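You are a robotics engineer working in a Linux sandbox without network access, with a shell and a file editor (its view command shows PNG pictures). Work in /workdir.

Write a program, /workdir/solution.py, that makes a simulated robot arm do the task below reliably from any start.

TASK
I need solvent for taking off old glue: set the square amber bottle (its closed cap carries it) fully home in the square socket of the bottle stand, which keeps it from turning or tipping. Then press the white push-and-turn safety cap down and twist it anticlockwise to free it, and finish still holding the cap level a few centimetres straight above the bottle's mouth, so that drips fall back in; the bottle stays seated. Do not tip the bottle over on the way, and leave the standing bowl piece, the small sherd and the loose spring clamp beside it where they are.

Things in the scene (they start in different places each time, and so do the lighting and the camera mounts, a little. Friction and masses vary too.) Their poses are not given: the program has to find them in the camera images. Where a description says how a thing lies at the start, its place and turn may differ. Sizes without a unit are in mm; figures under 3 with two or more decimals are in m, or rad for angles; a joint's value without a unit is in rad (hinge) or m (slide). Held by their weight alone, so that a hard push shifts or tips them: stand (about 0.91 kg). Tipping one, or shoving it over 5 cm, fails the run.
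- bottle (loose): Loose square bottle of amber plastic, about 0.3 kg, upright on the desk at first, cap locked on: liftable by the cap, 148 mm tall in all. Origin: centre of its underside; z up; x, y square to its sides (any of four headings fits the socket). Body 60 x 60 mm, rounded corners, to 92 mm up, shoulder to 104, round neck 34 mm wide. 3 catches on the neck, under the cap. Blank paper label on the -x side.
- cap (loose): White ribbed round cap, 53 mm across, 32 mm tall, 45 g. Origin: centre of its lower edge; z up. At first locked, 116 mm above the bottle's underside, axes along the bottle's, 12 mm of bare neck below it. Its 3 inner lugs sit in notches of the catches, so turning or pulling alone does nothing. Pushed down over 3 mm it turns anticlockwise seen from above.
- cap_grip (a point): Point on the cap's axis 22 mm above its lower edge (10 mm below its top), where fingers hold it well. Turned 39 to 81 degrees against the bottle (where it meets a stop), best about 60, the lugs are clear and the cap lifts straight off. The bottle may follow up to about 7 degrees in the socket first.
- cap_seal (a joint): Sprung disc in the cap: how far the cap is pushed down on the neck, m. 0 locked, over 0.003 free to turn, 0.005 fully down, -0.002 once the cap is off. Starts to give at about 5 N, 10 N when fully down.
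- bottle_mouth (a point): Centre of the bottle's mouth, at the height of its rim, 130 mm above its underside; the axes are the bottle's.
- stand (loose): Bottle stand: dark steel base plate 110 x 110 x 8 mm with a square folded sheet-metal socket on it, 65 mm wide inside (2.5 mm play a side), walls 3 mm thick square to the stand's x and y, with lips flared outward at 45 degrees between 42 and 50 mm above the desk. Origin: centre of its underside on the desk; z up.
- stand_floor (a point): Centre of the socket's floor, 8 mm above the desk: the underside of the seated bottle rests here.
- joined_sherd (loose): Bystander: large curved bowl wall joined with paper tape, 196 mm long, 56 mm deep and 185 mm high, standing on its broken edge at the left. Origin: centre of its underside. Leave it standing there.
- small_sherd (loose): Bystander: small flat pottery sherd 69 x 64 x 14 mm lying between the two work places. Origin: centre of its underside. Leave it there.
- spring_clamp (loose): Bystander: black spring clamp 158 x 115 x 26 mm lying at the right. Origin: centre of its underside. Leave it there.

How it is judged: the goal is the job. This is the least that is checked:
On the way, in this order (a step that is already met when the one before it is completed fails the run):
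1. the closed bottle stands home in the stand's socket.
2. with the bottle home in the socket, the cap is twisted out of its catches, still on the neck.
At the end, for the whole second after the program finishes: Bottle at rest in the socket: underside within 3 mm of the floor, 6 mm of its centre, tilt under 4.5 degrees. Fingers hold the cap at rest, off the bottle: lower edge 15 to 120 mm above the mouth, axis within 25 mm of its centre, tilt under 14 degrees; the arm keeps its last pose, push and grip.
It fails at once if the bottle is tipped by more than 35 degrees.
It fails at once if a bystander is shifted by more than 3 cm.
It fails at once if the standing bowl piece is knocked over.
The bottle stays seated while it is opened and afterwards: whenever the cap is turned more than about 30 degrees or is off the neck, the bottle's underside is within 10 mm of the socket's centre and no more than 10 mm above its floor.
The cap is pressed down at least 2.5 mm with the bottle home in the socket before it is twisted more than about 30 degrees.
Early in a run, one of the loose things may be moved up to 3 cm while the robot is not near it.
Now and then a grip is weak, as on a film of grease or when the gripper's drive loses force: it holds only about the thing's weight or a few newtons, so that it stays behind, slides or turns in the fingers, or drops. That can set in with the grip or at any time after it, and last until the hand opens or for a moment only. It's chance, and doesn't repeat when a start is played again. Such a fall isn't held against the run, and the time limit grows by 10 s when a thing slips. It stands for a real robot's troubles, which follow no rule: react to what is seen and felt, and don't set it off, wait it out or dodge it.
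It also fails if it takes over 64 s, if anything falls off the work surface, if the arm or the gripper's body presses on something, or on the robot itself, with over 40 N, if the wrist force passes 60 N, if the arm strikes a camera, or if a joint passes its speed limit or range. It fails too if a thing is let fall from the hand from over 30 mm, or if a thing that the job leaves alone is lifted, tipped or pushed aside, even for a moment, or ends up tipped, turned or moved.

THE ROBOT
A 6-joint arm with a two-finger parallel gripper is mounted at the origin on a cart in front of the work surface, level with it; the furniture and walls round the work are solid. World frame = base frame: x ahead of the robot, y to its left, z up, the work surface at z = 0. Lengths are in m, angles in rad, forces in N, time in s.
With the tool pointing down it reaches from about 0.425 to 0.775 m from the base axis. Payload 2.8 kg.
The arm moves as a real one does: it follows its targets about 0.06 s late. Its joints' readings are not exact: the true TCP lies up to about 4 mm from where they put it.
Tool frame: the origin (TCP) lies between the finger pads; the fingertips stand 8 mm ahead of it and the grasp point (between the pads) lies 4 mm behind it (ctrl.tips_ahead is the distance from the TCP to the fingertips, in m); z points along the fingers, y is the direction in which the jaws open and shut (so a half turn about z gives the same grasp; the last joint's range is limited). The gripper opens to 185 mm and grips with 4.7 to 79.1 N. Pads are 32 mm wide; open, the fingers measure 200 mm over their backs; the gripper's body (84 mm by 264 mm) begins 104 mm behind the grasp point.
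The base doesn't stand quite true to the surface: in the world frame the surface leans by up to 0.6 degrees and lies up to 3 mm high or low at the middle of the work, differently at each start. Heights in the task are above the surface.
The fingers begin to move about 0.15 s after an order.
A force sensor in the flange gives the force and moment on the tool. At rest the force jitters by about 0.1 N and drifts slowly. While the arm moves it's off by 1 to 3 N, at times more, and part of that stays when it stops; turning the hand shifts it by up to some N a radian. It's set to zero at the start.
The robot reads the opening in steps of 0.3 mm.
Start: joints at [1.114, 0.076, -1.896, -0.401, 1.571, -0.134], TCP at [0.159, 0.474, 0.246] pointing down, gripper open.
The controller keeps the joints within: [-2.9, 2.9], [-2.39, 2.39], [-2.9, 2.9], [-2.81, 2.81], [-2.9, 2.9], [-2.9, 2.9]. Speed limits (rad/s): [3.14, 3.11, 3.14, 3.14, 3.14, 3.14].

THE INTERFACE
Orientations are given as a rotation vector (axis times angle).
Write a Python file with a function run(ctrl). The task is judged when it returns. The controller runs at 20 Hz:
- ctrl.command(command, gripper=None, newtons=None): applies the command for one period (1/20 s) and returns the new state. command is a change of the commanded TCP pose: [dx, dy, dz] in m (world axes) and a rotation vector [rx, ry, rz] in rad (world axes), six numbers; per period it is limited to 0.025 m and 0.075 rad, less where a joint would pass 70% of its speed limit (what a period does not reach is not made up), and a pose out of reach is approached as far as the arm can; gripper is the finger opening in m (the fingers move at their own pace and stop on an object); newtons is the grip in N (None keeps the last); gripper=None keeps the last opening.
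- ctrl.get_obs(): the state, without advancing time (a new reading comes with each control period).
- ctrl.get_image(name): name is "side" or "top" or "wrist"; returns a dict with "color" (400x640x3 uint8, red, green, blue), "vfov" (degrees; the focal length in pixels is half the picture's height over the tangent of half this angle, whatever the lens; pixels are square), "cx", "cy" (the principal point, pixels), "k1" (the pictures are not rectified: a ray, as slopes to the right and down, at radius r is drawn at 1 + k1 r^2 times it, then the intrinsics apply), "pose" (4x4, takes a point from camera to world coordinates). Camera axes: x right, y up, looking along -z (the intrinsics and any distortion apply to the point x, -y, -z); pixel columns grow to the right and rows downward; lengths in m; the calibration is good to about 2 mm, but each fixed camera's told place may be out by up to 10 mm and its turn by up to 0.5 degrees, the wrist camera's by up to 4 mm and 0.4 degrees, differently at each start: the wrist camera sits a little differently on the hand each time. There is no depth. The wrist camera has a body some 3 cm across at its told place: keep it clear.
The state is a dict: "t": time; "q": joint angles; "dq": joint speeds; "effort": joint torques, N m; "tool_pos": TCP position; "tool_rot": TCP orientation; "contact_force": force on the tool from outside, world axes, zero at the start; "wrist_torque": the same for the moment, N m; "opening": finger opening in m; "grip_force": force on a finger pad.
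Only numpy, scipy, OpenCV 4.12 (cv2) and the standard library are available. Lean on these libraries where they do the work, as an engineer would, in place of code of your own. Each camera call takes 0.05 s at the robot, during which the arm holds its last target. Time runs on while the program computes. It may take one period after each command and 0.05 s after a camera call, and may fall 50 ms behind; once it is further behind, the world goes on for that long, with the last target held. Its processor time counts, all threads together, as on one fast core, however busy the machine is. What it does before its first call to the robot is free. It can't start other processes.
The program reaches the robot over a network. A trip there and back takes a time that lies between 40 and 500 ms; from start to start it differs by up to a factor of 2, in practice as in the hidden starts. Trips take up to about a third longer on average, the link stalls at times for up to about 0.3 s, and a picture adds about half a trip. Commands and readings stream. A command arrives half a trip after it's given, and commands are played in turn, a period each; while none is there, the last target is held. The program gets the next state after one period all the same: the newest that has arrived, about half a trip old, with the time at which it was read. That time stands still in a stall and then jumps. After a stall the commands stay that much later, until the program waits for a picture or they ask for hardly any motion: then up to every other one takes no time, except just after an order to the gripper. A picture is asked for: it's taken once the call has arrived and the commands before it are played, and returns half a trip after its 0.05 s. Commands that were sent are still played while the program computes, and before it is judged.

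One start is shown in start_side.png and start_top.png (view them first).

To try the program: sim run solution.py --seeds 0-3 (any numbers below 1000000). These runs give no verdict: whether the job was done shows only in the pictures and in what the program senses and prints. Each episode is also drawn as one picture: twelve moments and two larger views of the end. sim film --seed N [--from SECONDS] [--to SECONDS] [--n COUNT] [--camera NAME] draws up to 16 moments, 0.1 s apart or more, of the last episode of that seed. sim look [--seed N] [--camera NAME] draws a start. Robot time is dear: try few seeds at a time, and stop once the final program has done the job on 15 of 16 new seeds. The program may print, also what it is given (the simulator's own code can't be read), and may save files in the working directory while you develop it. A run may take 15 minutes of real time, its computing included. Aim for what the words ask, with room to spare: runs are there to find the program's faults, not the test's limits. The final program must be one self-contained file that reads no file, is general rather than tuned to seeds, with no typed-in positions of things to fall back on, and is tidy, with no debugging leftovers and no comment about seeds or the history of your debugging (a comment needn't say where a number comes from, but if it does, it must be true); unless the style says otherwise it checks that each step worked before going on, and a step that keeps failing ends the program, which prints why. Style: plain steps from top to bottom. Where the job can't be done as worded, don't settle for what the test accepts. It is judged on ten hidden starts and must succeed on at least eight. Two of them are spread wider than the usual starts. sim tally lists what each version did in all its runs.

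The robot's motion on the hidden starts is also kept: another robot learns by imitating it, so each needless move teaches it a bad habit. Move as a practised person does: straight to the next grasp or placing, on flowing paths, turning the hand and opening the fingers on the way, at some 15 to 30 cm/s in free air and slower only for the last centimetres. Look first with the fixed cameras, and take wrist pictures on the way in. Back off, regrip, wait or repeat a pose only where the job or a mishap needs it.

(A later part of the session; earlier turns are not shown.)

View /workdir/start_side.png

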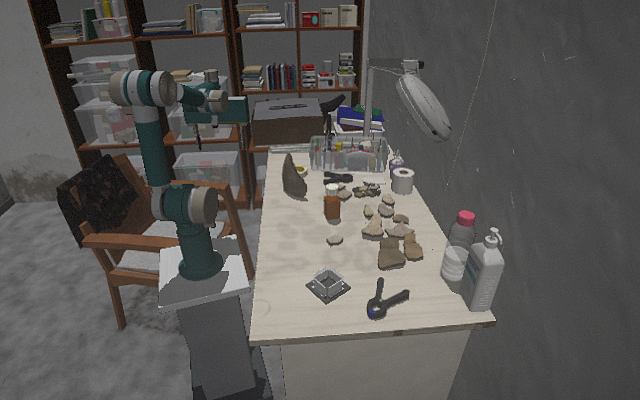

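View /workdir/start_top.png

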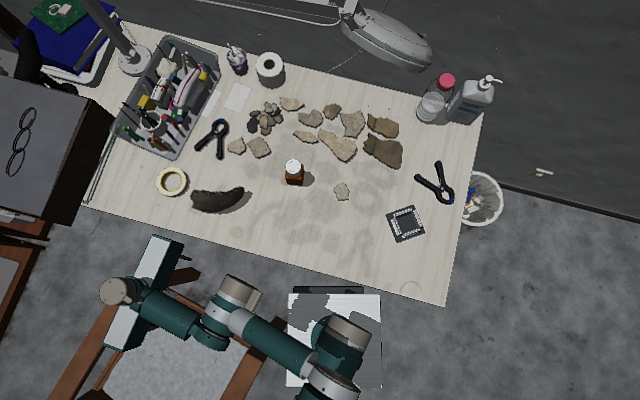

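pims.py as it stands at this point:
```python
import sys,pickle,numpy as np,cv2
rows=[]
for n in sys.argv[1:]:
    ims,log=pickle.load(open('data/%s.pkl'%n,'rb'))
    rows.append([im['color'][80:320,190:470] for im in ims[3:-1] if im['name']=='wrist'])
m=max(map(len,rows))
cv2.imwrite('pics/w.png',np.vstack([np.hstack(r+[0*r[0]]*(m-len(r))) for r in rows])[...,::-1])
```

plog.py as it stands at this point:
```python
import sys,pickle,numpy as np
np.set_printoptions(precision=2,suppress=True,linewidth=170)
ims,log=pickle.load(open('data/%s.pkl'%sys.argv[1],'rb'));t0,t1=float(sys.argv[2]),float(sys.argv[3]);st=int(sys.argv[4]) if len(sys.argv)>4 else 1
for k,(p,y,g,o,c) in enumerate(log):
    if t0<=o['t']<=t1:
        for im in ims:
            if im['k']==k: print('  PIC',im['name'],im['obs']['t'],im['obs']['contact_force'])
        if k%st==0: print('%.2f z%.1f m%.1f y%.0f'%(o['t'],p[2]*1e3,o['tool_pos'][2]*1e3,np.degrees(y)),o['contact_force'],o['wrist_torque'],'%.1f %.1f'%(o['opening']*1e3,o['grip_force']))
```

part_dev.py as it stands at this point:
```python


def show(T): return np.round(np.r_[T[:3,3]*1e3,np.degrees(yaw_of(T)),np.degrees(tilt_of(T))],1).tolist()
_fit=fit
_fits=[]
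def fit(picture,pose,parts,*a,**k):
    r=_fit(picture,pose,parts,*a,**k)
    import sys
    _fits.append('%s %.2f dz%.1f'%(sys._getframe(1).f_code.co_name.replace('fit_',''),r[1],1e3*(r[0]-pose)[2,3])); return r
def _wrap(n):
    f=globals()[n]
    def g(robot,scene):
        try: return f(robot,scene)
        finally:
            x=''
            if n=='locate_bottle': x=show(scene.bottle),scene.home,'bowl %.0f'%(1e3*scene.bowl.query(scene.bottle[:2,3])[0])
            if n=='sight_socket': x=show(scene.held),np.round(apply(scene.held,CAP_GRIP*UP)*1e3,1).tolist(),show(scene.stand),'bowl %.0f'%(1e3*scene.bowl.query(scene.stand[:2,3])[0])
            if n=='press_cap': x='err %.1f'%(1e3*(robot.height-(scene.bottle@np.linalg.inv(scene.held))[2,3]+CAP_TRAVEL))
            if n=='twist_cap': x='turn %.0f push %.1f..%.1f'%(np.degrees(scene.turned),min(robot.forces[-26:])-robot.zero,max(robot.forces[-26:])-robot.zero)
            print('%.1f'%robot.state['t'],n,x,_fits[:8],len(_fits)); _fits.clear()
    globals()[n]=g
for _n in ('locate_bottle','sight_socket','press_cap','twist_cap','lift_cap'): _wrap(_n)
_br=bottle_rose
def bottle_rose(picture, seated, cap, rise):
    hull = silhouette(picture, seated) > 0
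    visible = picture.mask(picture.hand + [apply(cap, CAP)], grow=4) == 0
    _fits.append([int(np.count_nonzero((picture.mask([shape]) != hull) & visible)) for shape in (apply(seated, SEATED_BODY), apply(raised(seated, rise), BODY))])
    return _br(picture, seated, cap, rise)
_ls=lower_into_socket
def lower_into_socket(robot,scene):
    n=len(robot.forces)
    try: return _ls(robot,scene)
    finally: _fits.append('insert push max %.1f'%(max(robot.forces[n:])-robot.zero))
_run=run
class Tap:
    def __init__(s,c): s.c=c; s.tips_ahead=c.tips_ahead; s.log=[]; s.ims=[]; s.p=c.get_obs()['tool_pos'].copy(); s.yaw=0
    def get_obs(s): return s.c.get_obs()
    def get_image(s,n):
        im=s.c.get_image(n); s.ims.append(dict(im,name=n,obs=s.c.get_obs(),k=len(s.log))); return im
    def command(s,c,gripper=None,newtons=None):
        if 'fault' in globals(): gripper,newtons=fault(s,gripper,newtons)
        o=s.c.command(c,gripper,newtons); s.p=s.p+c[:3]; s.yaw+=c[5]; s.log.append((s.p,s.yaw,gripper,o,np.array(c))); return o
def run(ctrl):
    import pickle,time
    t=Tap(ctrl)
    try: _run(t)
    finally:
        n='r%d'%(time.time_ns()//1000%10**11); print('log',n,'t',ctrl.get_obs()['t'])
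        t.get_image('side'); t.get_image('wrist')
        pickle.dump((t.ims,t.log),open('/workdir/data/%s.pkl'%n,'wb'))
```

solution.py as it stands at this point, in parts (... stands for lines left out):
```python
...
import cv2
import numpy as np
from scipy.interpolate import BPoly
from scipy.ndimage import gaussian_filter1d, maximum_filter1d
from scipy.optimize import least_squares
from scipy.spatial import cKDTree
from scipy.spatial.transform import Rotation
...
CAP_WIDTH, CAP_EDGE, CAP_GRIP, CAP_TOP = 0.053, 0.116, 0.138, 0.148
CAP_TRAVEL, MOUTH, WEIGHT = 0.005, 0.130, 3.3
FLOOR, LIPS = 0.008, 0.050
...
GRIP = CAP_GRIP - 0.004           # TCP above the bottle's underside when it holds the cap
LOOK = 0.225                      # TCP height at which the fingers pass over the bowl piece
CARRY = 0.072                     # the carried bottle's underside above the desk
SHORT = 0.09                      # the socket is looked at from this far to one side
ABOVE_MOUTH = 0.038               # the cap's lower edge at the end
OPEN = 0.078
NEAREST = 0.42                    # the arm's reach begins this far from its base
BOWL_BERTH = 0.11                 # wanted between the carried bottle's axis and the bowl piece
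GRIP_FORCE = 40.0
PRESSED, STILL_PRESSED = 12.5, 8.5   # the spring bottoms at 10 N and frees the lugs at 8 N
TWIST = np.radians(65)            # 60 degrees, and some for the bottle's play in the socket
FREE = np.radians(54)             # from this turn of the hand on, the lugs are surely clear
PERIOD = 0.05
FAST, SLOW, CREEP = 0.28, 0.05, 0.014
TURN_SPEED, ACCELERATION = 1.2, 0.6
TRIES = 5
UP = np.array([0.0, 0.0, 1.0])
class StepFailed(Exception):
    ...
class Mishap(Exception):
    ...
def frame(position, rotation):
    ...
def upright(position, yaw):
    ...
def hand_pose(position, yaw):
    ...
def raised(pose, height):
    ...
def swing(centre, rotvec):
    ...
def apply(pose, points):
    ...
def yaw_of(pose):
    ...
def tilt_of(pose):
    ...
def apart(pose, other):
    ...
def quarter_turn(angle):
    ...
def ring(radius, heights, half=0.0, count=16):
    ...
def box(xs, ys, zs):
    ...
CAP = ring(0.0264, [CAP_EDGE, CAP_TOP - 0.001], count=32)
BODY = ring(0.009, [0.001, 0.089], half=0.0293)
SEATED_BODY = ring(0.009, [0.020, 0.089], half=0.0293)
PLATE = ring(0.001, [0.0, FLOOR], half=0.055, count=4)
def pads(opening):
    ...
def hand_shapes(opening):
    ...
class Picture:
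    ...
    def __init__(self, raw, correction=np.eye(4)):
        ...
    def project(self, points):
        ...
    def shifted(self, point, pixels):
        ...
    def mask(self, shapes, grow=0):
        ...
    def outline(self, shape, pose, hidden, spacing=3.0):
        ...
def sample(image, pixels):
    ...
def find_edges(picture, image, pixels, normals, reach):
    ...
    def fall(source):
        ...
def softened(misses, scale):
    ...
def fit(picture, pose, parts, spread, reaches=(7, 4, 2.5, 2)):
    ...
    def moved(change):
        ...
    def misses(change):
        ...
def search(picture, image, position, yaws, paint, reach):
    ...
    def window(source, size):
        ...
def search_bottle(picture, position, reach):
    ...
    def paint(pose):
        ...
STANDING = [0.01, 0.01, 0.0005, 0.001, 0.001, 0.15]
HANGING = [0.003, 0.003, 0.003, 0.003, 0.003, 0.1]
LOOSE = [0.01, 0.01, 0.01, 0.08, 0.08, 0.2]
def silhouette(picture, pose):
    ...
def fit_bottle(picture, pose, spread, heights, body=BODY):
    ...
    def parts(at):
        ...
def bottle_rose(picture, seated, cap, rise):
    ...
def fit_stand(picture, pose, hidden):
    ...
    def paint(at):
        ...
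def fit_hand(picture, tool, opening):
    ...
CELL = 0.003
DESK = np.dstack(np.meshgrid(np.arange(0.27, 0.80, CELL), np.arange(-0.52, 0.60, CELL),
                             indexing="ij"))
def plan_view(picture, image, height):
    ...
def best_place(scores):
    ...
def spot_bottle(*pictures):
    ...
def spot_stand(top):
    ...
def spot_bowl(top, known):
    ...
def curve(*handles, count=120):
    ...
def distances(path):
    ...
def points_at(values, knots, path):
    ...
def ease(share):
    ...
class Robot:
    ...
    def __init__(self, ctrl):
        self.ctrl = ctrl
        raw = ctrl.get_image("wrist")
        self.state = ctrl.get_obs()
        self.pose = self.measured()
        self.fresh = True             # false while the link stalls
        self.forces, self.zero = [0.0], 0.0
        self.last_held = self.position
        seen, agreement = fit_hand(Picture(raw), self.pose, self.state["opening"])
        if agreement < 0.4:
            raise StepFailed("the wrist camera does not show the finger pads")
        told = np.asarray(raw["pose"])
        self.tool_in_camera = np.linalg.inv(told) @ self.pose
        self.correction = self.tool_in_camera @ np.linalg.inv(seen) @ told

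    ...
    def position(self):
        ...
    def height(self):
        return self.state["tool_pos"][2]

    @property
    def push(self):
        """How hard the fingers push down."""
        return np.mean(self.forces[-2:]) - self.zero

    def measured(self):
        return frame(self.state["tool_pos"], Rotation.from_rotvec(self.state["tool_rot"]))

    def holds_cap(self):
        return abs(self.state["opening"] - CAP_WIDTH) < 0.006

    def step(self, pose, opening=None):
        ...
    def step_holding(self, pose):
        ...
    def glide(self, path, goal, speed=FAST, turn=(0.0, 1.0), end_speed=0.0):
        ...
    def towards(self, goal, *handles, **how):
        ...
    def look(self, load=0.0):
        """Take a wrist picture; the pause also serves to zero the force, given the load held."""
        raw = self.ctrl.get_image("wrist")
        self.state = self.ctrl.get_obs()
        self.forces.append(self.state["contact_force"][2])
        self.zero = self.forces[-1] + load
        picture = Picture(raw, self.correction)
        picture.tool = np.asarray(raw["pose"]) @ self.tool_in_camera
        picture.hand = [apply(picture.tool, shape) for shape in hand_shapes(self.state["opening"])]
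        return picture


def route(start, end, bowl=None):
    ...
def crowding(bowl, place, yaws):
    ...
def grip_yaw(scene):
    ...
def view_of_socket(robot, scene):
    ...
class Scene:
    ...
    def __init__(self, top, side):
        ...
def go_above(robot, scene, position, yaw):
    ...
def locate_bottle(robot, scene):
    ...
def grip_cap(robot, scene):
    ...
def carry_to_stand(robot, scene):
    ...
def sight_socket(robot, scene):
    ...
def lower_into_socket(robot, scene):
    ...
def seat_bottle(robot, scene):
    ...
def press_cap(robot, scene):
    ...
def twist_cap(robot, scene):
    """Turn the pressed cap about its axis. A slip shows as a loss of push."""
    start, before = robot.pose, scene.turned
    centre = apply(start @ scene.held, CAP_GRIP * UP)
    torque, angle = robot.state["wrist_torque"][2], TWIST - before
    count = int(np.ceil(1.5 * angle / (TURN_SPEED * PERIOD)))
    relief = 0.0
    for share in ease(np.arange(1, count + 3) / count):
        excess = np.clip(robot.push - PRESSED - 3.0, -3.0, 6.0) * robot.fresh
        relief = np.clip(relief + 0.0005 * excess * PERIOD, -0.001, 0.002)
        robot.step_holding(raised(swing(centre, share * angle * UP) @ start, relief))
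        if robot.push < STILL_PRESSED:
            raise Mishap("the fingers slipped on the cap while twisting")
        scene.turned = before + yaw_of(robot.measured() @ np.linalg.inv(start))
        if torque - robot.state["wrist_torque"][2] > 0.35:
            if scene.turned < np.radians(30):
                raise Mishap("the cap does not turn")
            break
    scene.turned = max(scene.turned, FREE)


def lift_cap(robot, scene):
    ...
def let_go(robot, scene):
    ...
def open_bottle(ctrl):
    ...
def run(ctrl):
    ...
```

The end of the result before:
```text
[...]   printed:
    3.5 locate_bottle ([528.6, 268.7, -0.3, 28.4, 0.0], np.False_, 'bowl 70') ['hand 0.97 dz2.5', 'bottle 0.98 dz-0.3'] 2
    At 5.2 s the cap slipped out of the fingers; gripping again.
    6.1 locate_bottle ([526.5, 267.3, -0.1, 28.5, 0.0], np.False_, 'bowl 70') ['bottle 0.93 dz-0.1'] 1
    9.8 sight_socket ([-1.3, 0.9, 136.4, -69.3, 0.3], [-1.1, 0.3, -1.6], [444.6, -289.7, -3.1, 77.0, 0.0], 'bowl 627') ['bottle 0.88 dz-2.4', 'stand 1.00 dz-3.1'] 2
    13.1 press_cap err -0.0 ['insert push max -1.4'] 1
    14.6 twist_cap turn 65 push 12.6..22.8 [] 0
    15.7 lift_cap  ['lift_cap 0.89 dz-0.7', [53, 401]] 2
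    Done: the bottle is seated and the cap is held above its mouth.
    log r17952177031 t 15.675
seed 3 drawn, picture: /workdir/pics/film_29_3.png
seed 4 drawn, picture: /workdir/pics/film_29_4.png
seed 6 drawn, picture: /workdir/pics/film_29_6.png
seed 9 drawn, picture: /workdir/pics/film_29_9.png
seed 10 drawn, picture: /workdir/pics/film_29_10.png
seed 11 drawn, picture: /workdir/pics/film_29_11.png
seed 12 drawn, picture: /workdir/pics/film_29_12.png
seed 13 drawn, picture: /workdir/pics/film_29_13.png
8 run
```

```bash
cd /workdir; python3 pims.py r17894699035 r17917645933 r17933334901 r17923991629 r17952177031; python3 plog.py r17894699035 8.2 11 2;python3 plog.py r17952177031 4.2 6.2; sim film --seed 13 --from 3.5 --to 9 --n 12 --camera top
```

View /workdir/pics/w.png

View /workdir/pics/film_29_9.png

View /workdir/pics/film_29_12.png

```text
8.29 z141.5 m144.8 y-93 [-4.82 -2.95 -4.04] [-0.01 -0.02  0.11] 52.2 40.0
8.39 z140.1 m143.3 y-93 [-5.2  -2.65 -4.82] [-0.01 -0.02  0.11] 52.2 40.0
8.49 z138.7 m143.0 y-93 [-6.34 -1.97  4.34] [0.24 0.32 0.09] 52.2 40.0
8.59 z137.3 m142.1 y-93 [-6.61 -1.15  5.71] [0.2  0.26 0.1 ] 52.2 40.0
8.69 z136.1 m140.7 y-93 [-6.57 -1.03  6.91] [0.22 0.46 0.09] 52.2 40.0
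8.79 z135.2 m139.5 y-93 [-6.88 -1.12  8.58] [0.27 0.56 0.08] 52.2 40.0
8.89 z134.5 m138.5 y-93 [-6.2  -0.7   9.32] [0.36 0.6  0.08] 52.2 40.0
8.99 z134.0 m138.0 y-93 [-6.95 -0.43 12.61] [0.46 0.77 0.07] 52.2 40.0
9.09 z133.9 m138.0 y-92 [-8.8  -0.98 14.14] [0.38 0.99 0.1 ] 52.2 40.0
9.19 z134.0 m138.0 y-90 [-8.85 -0.7  16.03] [0.41 1.07 0.08] 52.2 40.0
9.29 z134.1 m138.0 y-86 [-5.75 -1.24 13.4 ] [0.3  0.33 0.06] 52.2 40.0
9.39 z134.1 m138.0 y-81 [-4.22 -1.76 12.26] [ 0.2  -0.    0.05] 52.2 40.0
9.49 z134.0 m138.0 y-75 [-4.35 -2.13 12.26] [ 0.22 -0.01  0.05] 52.2 40.0
9.59 z133.9 m138.0 y-69 [-4.97 -2.72 12.69] [0.16 0.03 0.05] 52.2 40.0
9.69 z133.9 m138.0 y-62 [-3.4  -3.14 12.57] [0.17 0.04 0.06] 52.2 40.0
9.79 z133.9 m138.0 y-56 [-3.5  -2.59 14.23] [0.28 0.14 0.04] 52.2 40.0
9.89 z133.9 m138.0 y-49 [-3.11 -1.65 14.78] [0.51 0.31 0.03] 52.2 40.0
9.99 z133.9 m138.0 y-43 [-4.61  0.27 14.79] [0.84 0.68 0.01] 52.2 40.0
10.09 z134.0 m138.0 y-38 [-7.31  1.29 16.82] [1.18 1.12 0.01] 52.2 40.0
10.19 z134.2 m138.0 y-33 [-7.04  2.39 20.03] [ 1.4   1.51 -0.03] 52.2 40.0
10.29 z134.5 m137.9 y-30 [-7.3   2.52 24.83] [ 1.46  1.81 -0.05] 52.2 40.0
10.39 z134.8 m137.8 y-28 [-7.66  2.81 29.24] [ 1.45  2.05 -0.05] 52.2 40.0
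10.49 z135.1 m137.8 y-28 [-8.29  2.69 31.91] [ 1.3   1.92 -0.06] 52.2 40.0
10.59 z135.9 m137.8 y-28 [-3.84  0.94 27.88] [ 0.91  0.89 -0.01] 52.2 40.0
10.69 z141.4 m137.9 y-28 [-0.6  -0.65 24.58] [ 0.56  0.02 -0.01] 52.2 40.0
10.79 z150.0 m138.2 y-28 [ 1.95 -3.26 12.57] [-0.17 -0.67  0.03] 52.2 40.0
10.89 z158.6 m141.1 y-28 [ 1.45 -2.77  5.  ] [-0.17 -0.36  0.04] 52.2 40.0
10.99 z167.3 m148.6 y-28 [-0.67 -1.31 -1.5 ] [-0.   -0.02  0.04] 52.2 40.0
4.20 z152.0 m181.9 y-112 [ 4.98  3.58 -0.8 ] [-0.02  0.03 -0.17] 78.0 0.0
4.25 z145.4 m172.6 y-112 [5.24 3.19 0.2 ] [-0.01  0.02 -0.18] 78.0 0.0
4.30 z140.3 m163.5 y-112 [5.87 2.04 0.16] [-0.02 -0.   -0.17] 78.0 0.0
4.35 z136.7 m154.9 y-112 [ 5.37  2.91 -0.84] [-0.01  0.01 -0.17] 78.0 0.0
4.40 z134.8 m147.5 y-112 [ 5.97  1.94 -0.42] [-0.01  0.02 -0.18] 78.0 0.0
4.45 z133.7 m141.9 y-112 [5.11 1.21 0.03] [-0.01  0.01 -0.16] 78.0 0.0
4.50 z133.7 m138.0 y-112 [ 5.82  2.54 -0.46] [ 0.    0.01 -0.18] 78.0 0.0
4.55 z133.7 m135.9 y-112 [5.58 2.41 0.11] [ 0.    0.01 -0.17] 77.7 0.0
4.60 z133.7 m135.1 y-112 [ 5.66  2.94 -0.06] [-0.01  0.   -0.18] 72.8 0.0
4.65 z133.7 m135.2 y-112 [5.45 2.77 0.61] [-0.01 -0.   -0.17] 65.1 0.0
4.70 z133.7 m135.3 y-112 [5.21 2.9  0.27] [-0.01 -0.   -0.16] 56.2 0.0
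4.75 z133.7 m135.3 y-112 [ 4.72  3.29 -1.06] [ 0.12  0.01 -0.16] 52.2 40.0
4.80 z135.3 m135.3 y-112 [4.97 3.5  1.  ] [ 0.15 -0.   -0.16] 52.2 40.0
4.85 z136.8 m135.3 y-112 [5.13 4.   1.96] [ 0.22  0.04 -0.16] 52.2 40.0
4.90 z140.5 m135.3 y-112 [5.38 3.72 2.06] [ 0.21  0.02 -0.17] 52.2 40.0
4.95 z145.7 m135.2 y-112 [6.51 3.7  0.34] [ 0.16 -0.21 -0.18] 52.8 9.4
5.00 z152.4 m135.1 y-112 [ 6.07  3.56 -0.39] [ 0.13 -0.2  -0.19] 52.8 1.9
5.05 z160.2 m136.3 y-112 [ 5.49  2.23 -2.12] [ 0.03 -0.01 -0.18] 52.8 1.4
5.10 z167.3 m140.9 y-112 [ 5.75  1.73 -2.47] [ 0.04 -0.06 -0.17] 52.8 1.3
5.15 z174.0 m147.9 y-112 [ 6.82  2.53 -0.77] [-0.14  0.08 -0.18] 52.8 1.3
5.20 z180.5 m156.3 y-112 [ 6.13  4.12 -0.4 ] [ 0.02 -0.01 -0.16] 51.6 0.0
5.25 z186.7 m164.8 y-112 [ 4.93  4.74 -0.01] [ 0.07 -0.   -0.16] 34.1 0.0
5.30 z187.6 m172.4 y-112 [ 6.01  4.85 -0.25] [ 0.07 -0.02 -0.17] 15.3 0.0
5.35 z189.3 m179.0 y-112 [5.65 2.96 0.64] [ 0.06 -0.02 -0.18] 5.5 0.0
5.40 z192.6 m185.0 y-112 [5.28 0.03 1.  ] [-0.22 -0.03 -0.17] 1.8 0.0
5.45 z197.3 m188.6 y-112 [5.33 2.74 1.32] [-0.12 -0.07 -0.17] 0.6 0.0
5.50 z203.2 m189.7 y-112 [ 5.55  3.15 -0.25] [-0.01 -0.02 -0.18] 0.6 0.0
5.55 z210.1 m191.1 y-112 [ 5.62  2.42 -1.45] [-0.03  0.01 -0.17] 5.5 0.0
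5.60 z216.0 m194.5 y-112 [ 5.64  3.26 -1.41] [-0.02 -0.01 -0.17] 13.5 0.0
5.65 z220.4 m200.2 y-112 [ 4.63  3.28 -2.39] [-0.02 -0.03 -0.17] 22.4 0.0
5.70 z223.2 m207.4 y-112 [ 5.8   2.86 -1.19] [-0.03 -0.02 -0.17] 31.6 0.0
5.75 z224.6 m214.6 y-112 [ 6.33  1.53 -1.14] [-0.06 -0.04 -0.18] 40.8 0.0
5.80 z225.0 m220.3 y-112 [5.64 2.89 1.25] [-0.07 -0.04 -0.17] 50.3 0.0
5.85 z225.0 m223.9 y-112 [6.31 3.25 1.59] [-0.06 -0.03 -0.17] 59.6 0.0
5.90 z225.0 m225.5 y-112 [4.86 2.42 1.81] [-0.06 -0.03 -0.17] 69.1 0.0
picture: /workdir/pics/part_0_13.png
```

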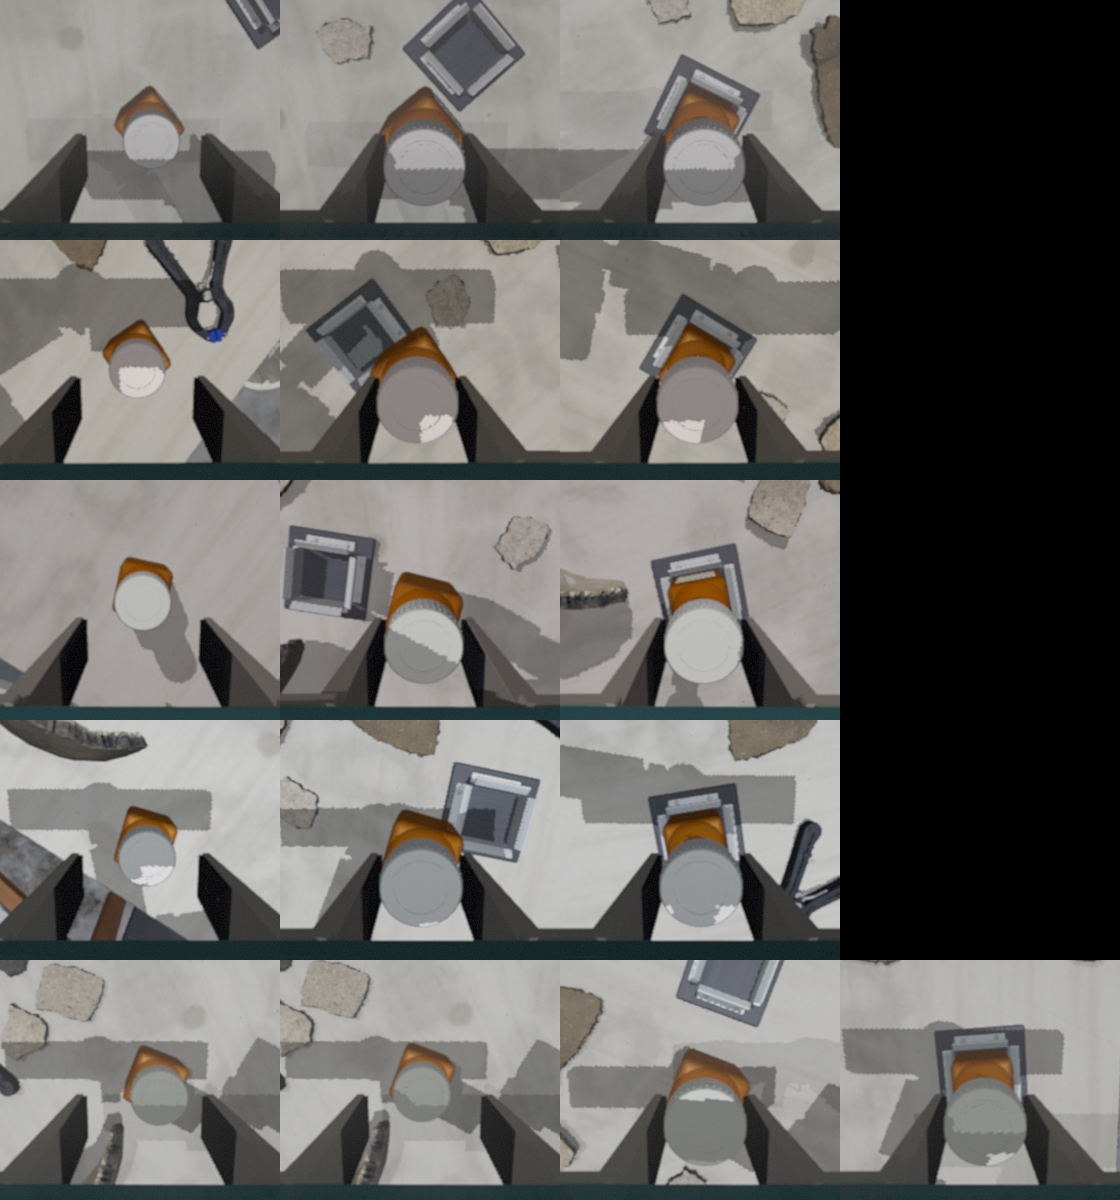

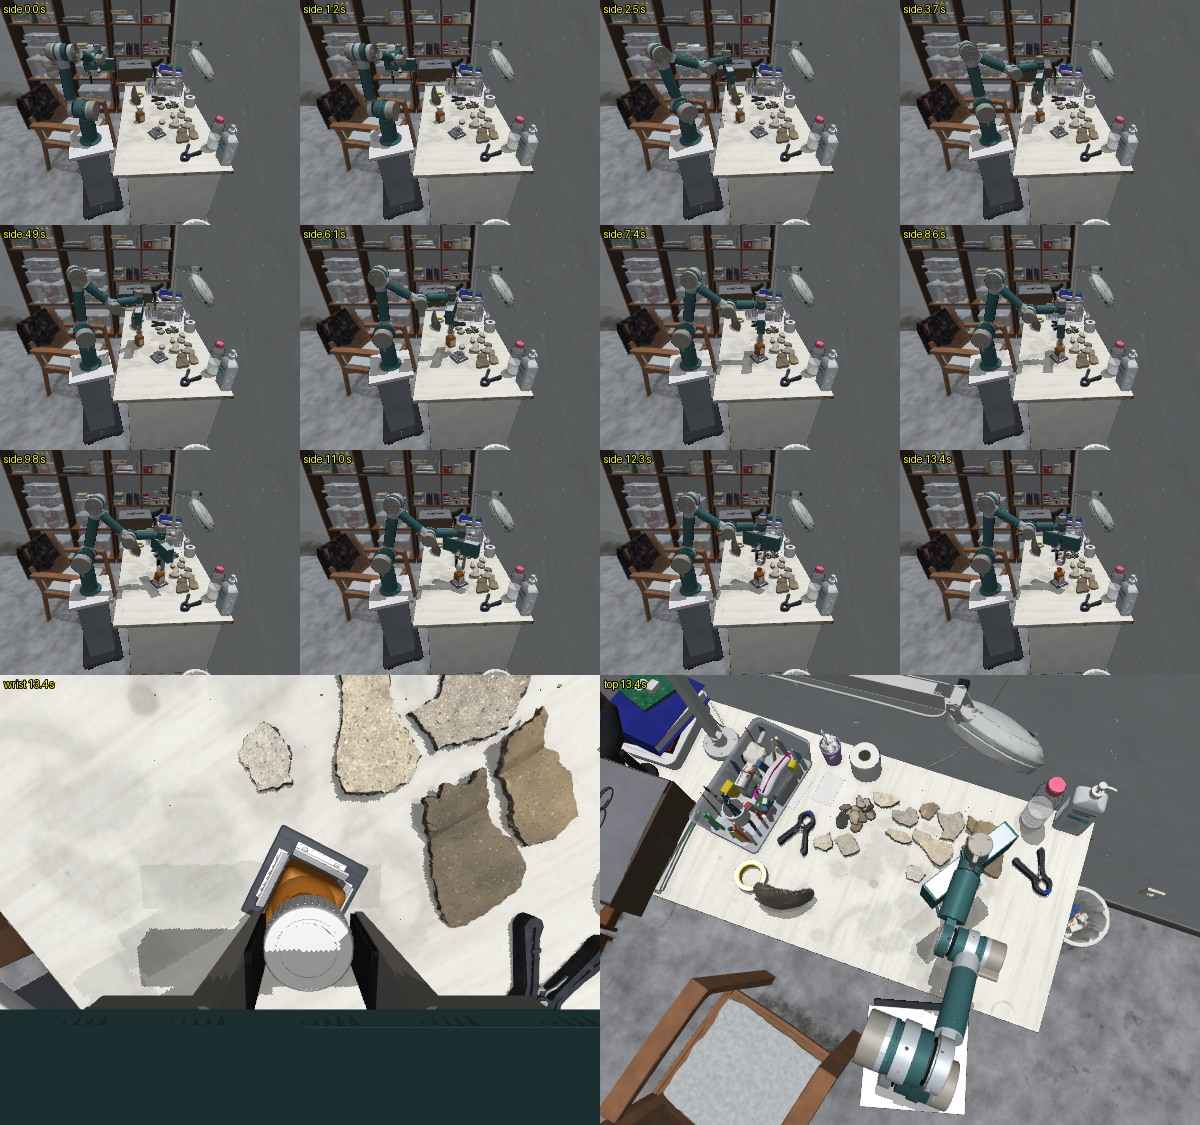

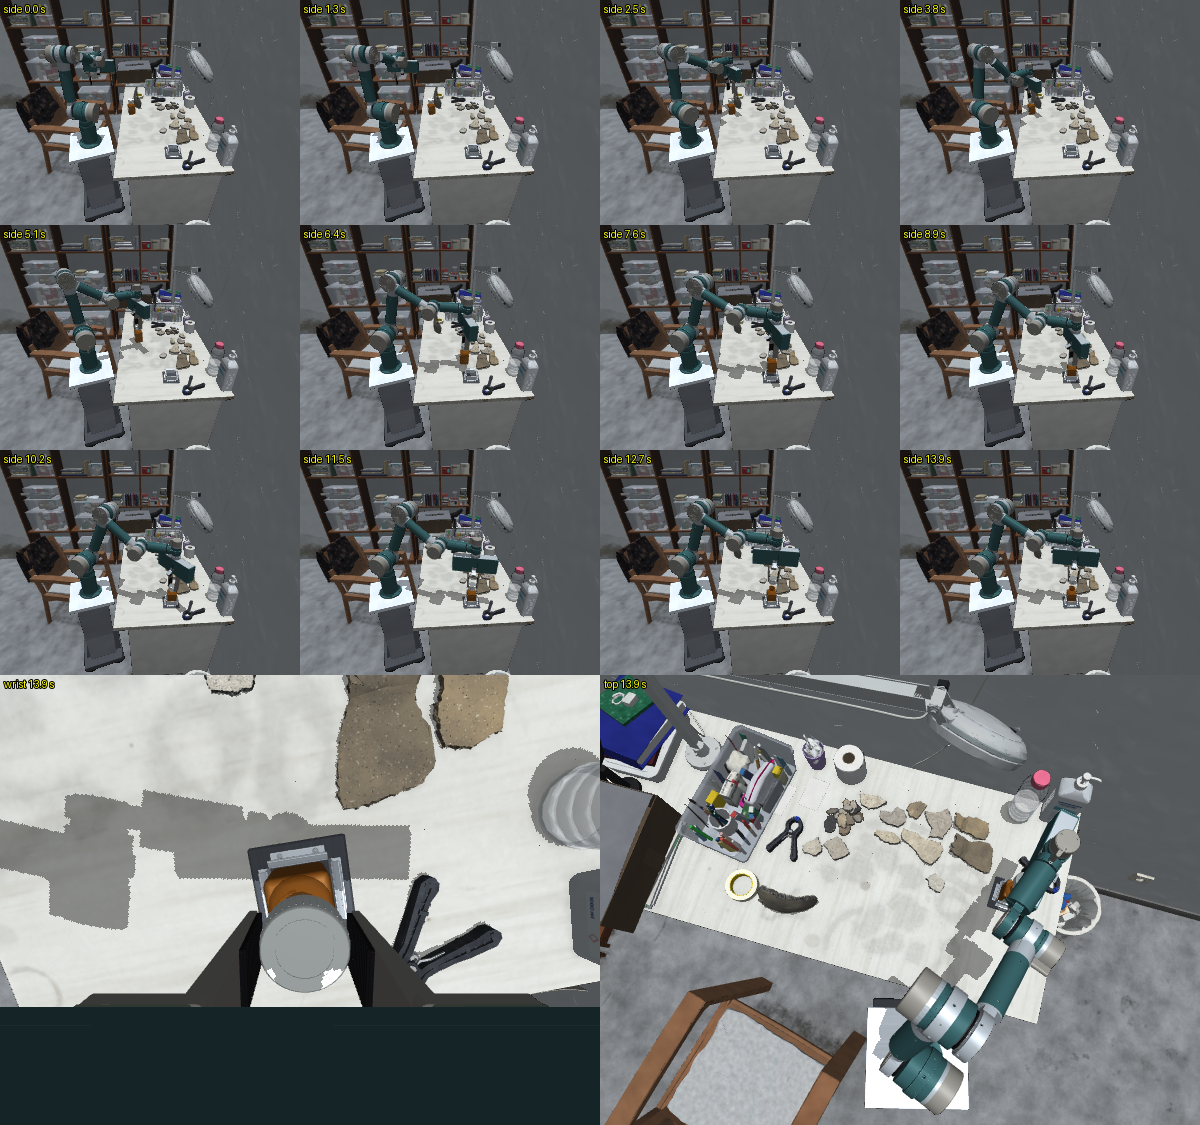

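```bash
cd /workdir; python3 - <<'E'
s=open('solution.py').read()
def rep(a,b):
    global s
    assert a in s,a
    s=s.replace(a,b)
rep('''        self.forces, self.zero = [0.0], 0.0
''','''        self.forces, self.zero, self.zero_torque = [0.0], 0.0, np.zeros(3)
''')
rep('''    def measured(self):''','''    def give(self):
        """This period's small level move that yields to a side load, felt as a moment."""
        x, y, _ = self.state["wrist_torque"] - self.zero_torque
        load = np.array([-y, x, 0.0])
        excess = np.clip(np.hypot(x, y) - 0.3, 0.0, 1.2) * self.fresh
        return load / (np.hypot(x, y) + 1e-9) * 0.004 * excess * PERIOD

    def measured(self):''')
rep('''        self.zero = self.forces[-1] + load
''','''        self.zero, self.zero_torque = self.forces[-1] + load, np.array(self.state["wrist_torque"])
''')
rep('''    relief = 0.0
''','''    shift = np.zeros(3)
''')
rep('''        relief = np.clip(relief + 0.0005 * excess * PERIOD, -0.001, 0.002)
        robot.step_holding(raised(swing(centre, share * angle * UP) @ start, relief))
''','''        shift += robot.give() + 0.0005 * excess * PERIOD * UP
        shift = shift.clip([-0.004, -0.004, -0.001], [0.004, 0.004, 0.002])
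        robot.step_holding(upright(shift, 0.0) @ swing(centre, share * angle * UP) @ start)
''')
rep('''    """Turn the pressed cap about its axis. A slip shows as a loss of push."""''','''    """Turn the pressed cap about its axis at an even push. A slip shows as a loss of push."""''')
open('solution.py','w').write(s)
d=open('part_dev.py').read()
d=d.replace("(robot.height-(scene.bottle@np.linalg.inv(scene.held))[2,3]+CAP_TRAVEL))","(scene.stand[2,3]-z0))").replace("        try: return f(robot,scene)","        z0=scene.stand[2,3]\n        try: return f(robot,scene)")
open('part_dev.py','w').write(d)
E
cat > part_fault.py <<'E'

import sys
_F={'n':0,'on':False,'done':False,'k':0}
def fault(tap,g,nw):
    names=[];f=sys._getframe()
    while f: names.append(f.f_code.co_name); f=f.f_back
    where,after,kind=FAULT
    if where in names and not _F['done']:
        _F['n']+=1
        if _F['n']>=after: _F['on']=_F['done']=True; print('FAULT',FAULT,tap.c.get_obs()['t'])
    if _F['on']:
        _F['k']+=1
        if g is not None and g>0.06: _F['on']=False; return g,nw
        if kind=='drop': return (0.056 if _F['k']<5 else 0.0),nw
        if kind=='loose': return 0.0545,nw
        if kind=='weak': return g,4.7
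    return g,nw
E
t(){ (cat solution.py part_dev.py part_fault.py; echo "$2") > f$1.py; sim run f$1.py --seeds $1 > f$1.txt 2>&1; }
t 9 "FAULT=('twist_cap',8,'weak')"; t 14 "FAULT=('carry_to_stand',24,'drop')"; t 15 "FAULT=('press_cap',2,'loose')"; t 16 "FAULT=('lift_cap',13,'drop')"; cat f9.txt f14.txt f15.txt f16.txt
```

View /workdir/pics/part_0_13.png

```text
seed 9: ran (15.77 s, 0.5 s of it while the program computed)
  peaks (forces smoothed over 0.04 s; joint_speed as a share of its limit): {'wrist_N': 26.02, 'joint_speed': 0.38}
  printed:
    3.1 locate_bottle ([419.1, 121.8, -0.5, 21.4, 0.0], np.False_, 'bowl 247') ['hand 0.95 dz1.8', 'bottle 0.76 dz-0.5'] 2
    5.9 sight_socket ([-3.0, 0.2, 137.3, -39.1, 0.3], [-2.2, 0.1, -0.7], [516.3, -79.5, -3.1, 16.5, 0.0], 'bowl 442') ['bottle 0.93 dz-3.4', 'stand 0.99 dz-3.1'] 2
    8.9 press_cap err 0.7 ['insert push max 6.2'] 1
    FAULT ('twist_cap', 8, 'weak') 9.2667
    9.5 twist_cap turn 8 push -3.0..22.0 [] 0
    At 9.5 s the fingers slipped on the cap while twisting; gripping again.
    10.1 locate_bottle ([516.7, -80.7, -1.6, 16.5, 0.2], np.True_, 'bowl 443') ['bottle 0.66 dz-0.9', 'bottle 0.84 dz-7.3', 'bottle 0.62 dz-2.3', 'bottle 0.59 dz-20.0'] 4
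    11.5 press_cap err -3.7 [] 0
    12.9 twist_cap turn 64 push 13.4..25.5 [] 0
    14.0 lift_cap  ['lift_cap 0.98 dz3.9', [122, 247]] 2
    Done: the bottle is seated and the cap is held above its mouth.
    log r18117868152 t 13.9667
seed 9 drawn, picture: /workdir/pics/film_30_9.png
1 run
seed 14: ran (23.09 s, 2.47 s of it while the program computed)
  peaks (forces smoothed over 0.04 s; joint_speed as a share of its limit): {'wrist_N': 26.56, 'joint_speed': 0.37}
  printed:
    3.3 locate_bottle ([571.5, 82.0, -0.2, 53.4, 0.0], np.False_, 'bowl 243') ['hand 0.78 dz1.3', 'bottle 0.85 dz-0.2'] 2
    FAULT ('carry_to_stand', 24, 'drop') 5.6583
    6.1 sight_socket ([-2.3, 9.6, 172.5, -77.6, 3.8], [0.1, 0.8, 34.8], [433.6, -126.1, -2.1, 20.2, 0.0], 'bowl 422') ['bottle 0.51 dz-0.2', 'bottle 0.60 dz3.0', 'bottle 0.56 dz-8.0', 'bottle 0.55 dz-14.5', 'bottle 0.54 dz-21.0', 'bottle 0.53 dz7.6', 'bottle 0.48 dz5.7', 'bottle 0.64 dz-33.5'] 19
    At 6.5 s the cap slipped out of the fingers; gripping again.
    8.4 locate_bottle ([449.4, -26.3, 47.4, 64.3, 11.5], np.False_, 'bowl 322') ['insert push max -3.1', 'bottle 0.33 dz-0.0', 'bottle 0.33 dz7.1', 'bottle 0.28 dz4.4', 'bottle 0.34 dz-10.1', 'bottle 0.23 dz-0.4', 'bottle 0.39 dz-2.8', 'bottle 0.36 dz-0.5'] 37
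    At 10.8 s the fingers did not get a firm hold of the cap; gripping again.
    12.9 locate_bottle ([447.5, -19.3, 7.8, 71.1, 13.2], np.False_, 'bowl 315') ['bottle 0.35 dz-0.1', 'bottle 0.38 dz10.2', 'bottle 0.32 dz-0.7', 'bottle 0.23 dz0.3', 'bottle 0.35 dz10.1', 'bottle 0.38 dz8.1', 'bottle 0.36 dz5.4', 'bottle 0.39 dz12.0'] 31
    15.9 sight_socket ([-0.1, -0.4, 137.0, -121.4, 0.1], [-0.3, -0.3, -1.0], [433.3, -128.0, -2.3, 20.6, 0.0], 'bowl 424') ['bottle 0.84 dz-3.0', 'stand 0.99 dz-0.2'] 2
    18.8 press_cap err 1.1 ['insert push max -1.0'] 1
    20.4 twist_cap turn 65 push 12.9..26.4 [] 0
    21.4 lift_cap  ['lift_cap 0.95 dz-0.2', [209, 199]] 2
    Done: the bottle is seated and the cap is held above its mouth.
    log r18180570613 t 21.3917
seed 14 drawn, picture: /workdir/pics/film_31_14.png
1 run
seed 15: ran (17.98 s, 0.46 s of it while the program computed)
  peaks (forces smoothed over 0.04 s; joint_speed as a share of its limit): {'wrist_N': 19.58, 'joint_speed': 0.37}
  printed:
    4.3 locate_bottle ([559.2, -301.2, -0.4, 34.5, 0.0], np.False_, 'bowl 613') ['hand 0.79 dz3.3', 'bottle 0.97 dz-0.4'] 2
    8.0 sight_socket ([-1.6, -0.5, 140.4, -13.6, 0.1], [-1.5, -0.2, 2.4], [415.5, 164.7, -6.0, 63.6, 0.0], 'bowl 184') ['bottle 0.93 dz-6.4', 'stand 0.93 dz-6.0'] 2
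    FAULT ('press_cap', 2, 'loose') 9.9083
    11.7 press_cap err 0.0 ['insert push max -1.0'] 1
    At 11.7 s the fingers slid down the cap under the push; gripping again.
    12.2 locate_bottle ([415.0, 165.3, 2.7, 63.3, 0.0], np.True_, 'bowl 184') ['bottle 0.74 dz0.6', 'bottle 0.83 dz3.3', 'bottle 0.83 dz-16.7', 'bottle 0.69 dz-14.3'] 4
    13.7 press_cap err 1.3 [] 0
    15.3 twist_cap turn 65 push 13.3..19.4 [] 0
    16.3 lift_cap  ['lift_cap 0.95 dz-0.3', [138, 126]] 2
    Done: the bottle is seated and the cap is held above its mouth.
    log r18229576165 t 16.3167
seed 15 drawn, picture: /workdir/pics/film_32_15.png
1 run
seed 16: ran (17.98 s, 0.31 s of it while the program computed)
  peaks (forces smoothed over 0.04 s; joint_speed as a share of its limit): {'wrist_N': 24.83, 'joint_speed': 0.37}
  printed:
    3.1 locate_bottle ([381.8, 224.3, -0.4, 45.8, 0.0], np.False_, 'bowl 125') ['hand 0.78 dz2.8', 'bottle 0.76 dz-0.4'] 2
    7.2 sight_socket ([-1.0, -0.6, 133.2, -63.7, 0.2], [-0.8, -0.3, -4.8], [556.4, -359.3, 0.4, 80.9, 0.0], 'bowl 687') ['bottle 0.86 dz0.8', 'stand 0.81 dz0.4'] 2
    10.3 press_cap err 1.5 ['insert push max -0.9'] 1
    11.9 twist_cap turn 64 push 15.2..25.8 [] 0
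    FAULT ('lift_cap', 13, 'drop') 12.4583
    13.1 lift_cap  ['lift_cap 0.55 dz7.6', [147, 459]] 2
    At 13.1 s the cap slipped out of the fingers; gripping again.
    13.8 locate_bottle ([557.1, -356.9, 9.8, 79.6, 0.0], np.True_, 'bowl 685') ['bottle 0.93 dz-0.1'] 1
    16.1 lift_cap  ['lift_cap 0.91 dz1.2', [89, 362]] 2
    Done: the bottle is seated and the cap is held above its mouth.
    log r18282535650 t 16.1
seed 16 drawn, picture: /workdir/pics/film_33_16.png
1 run
```

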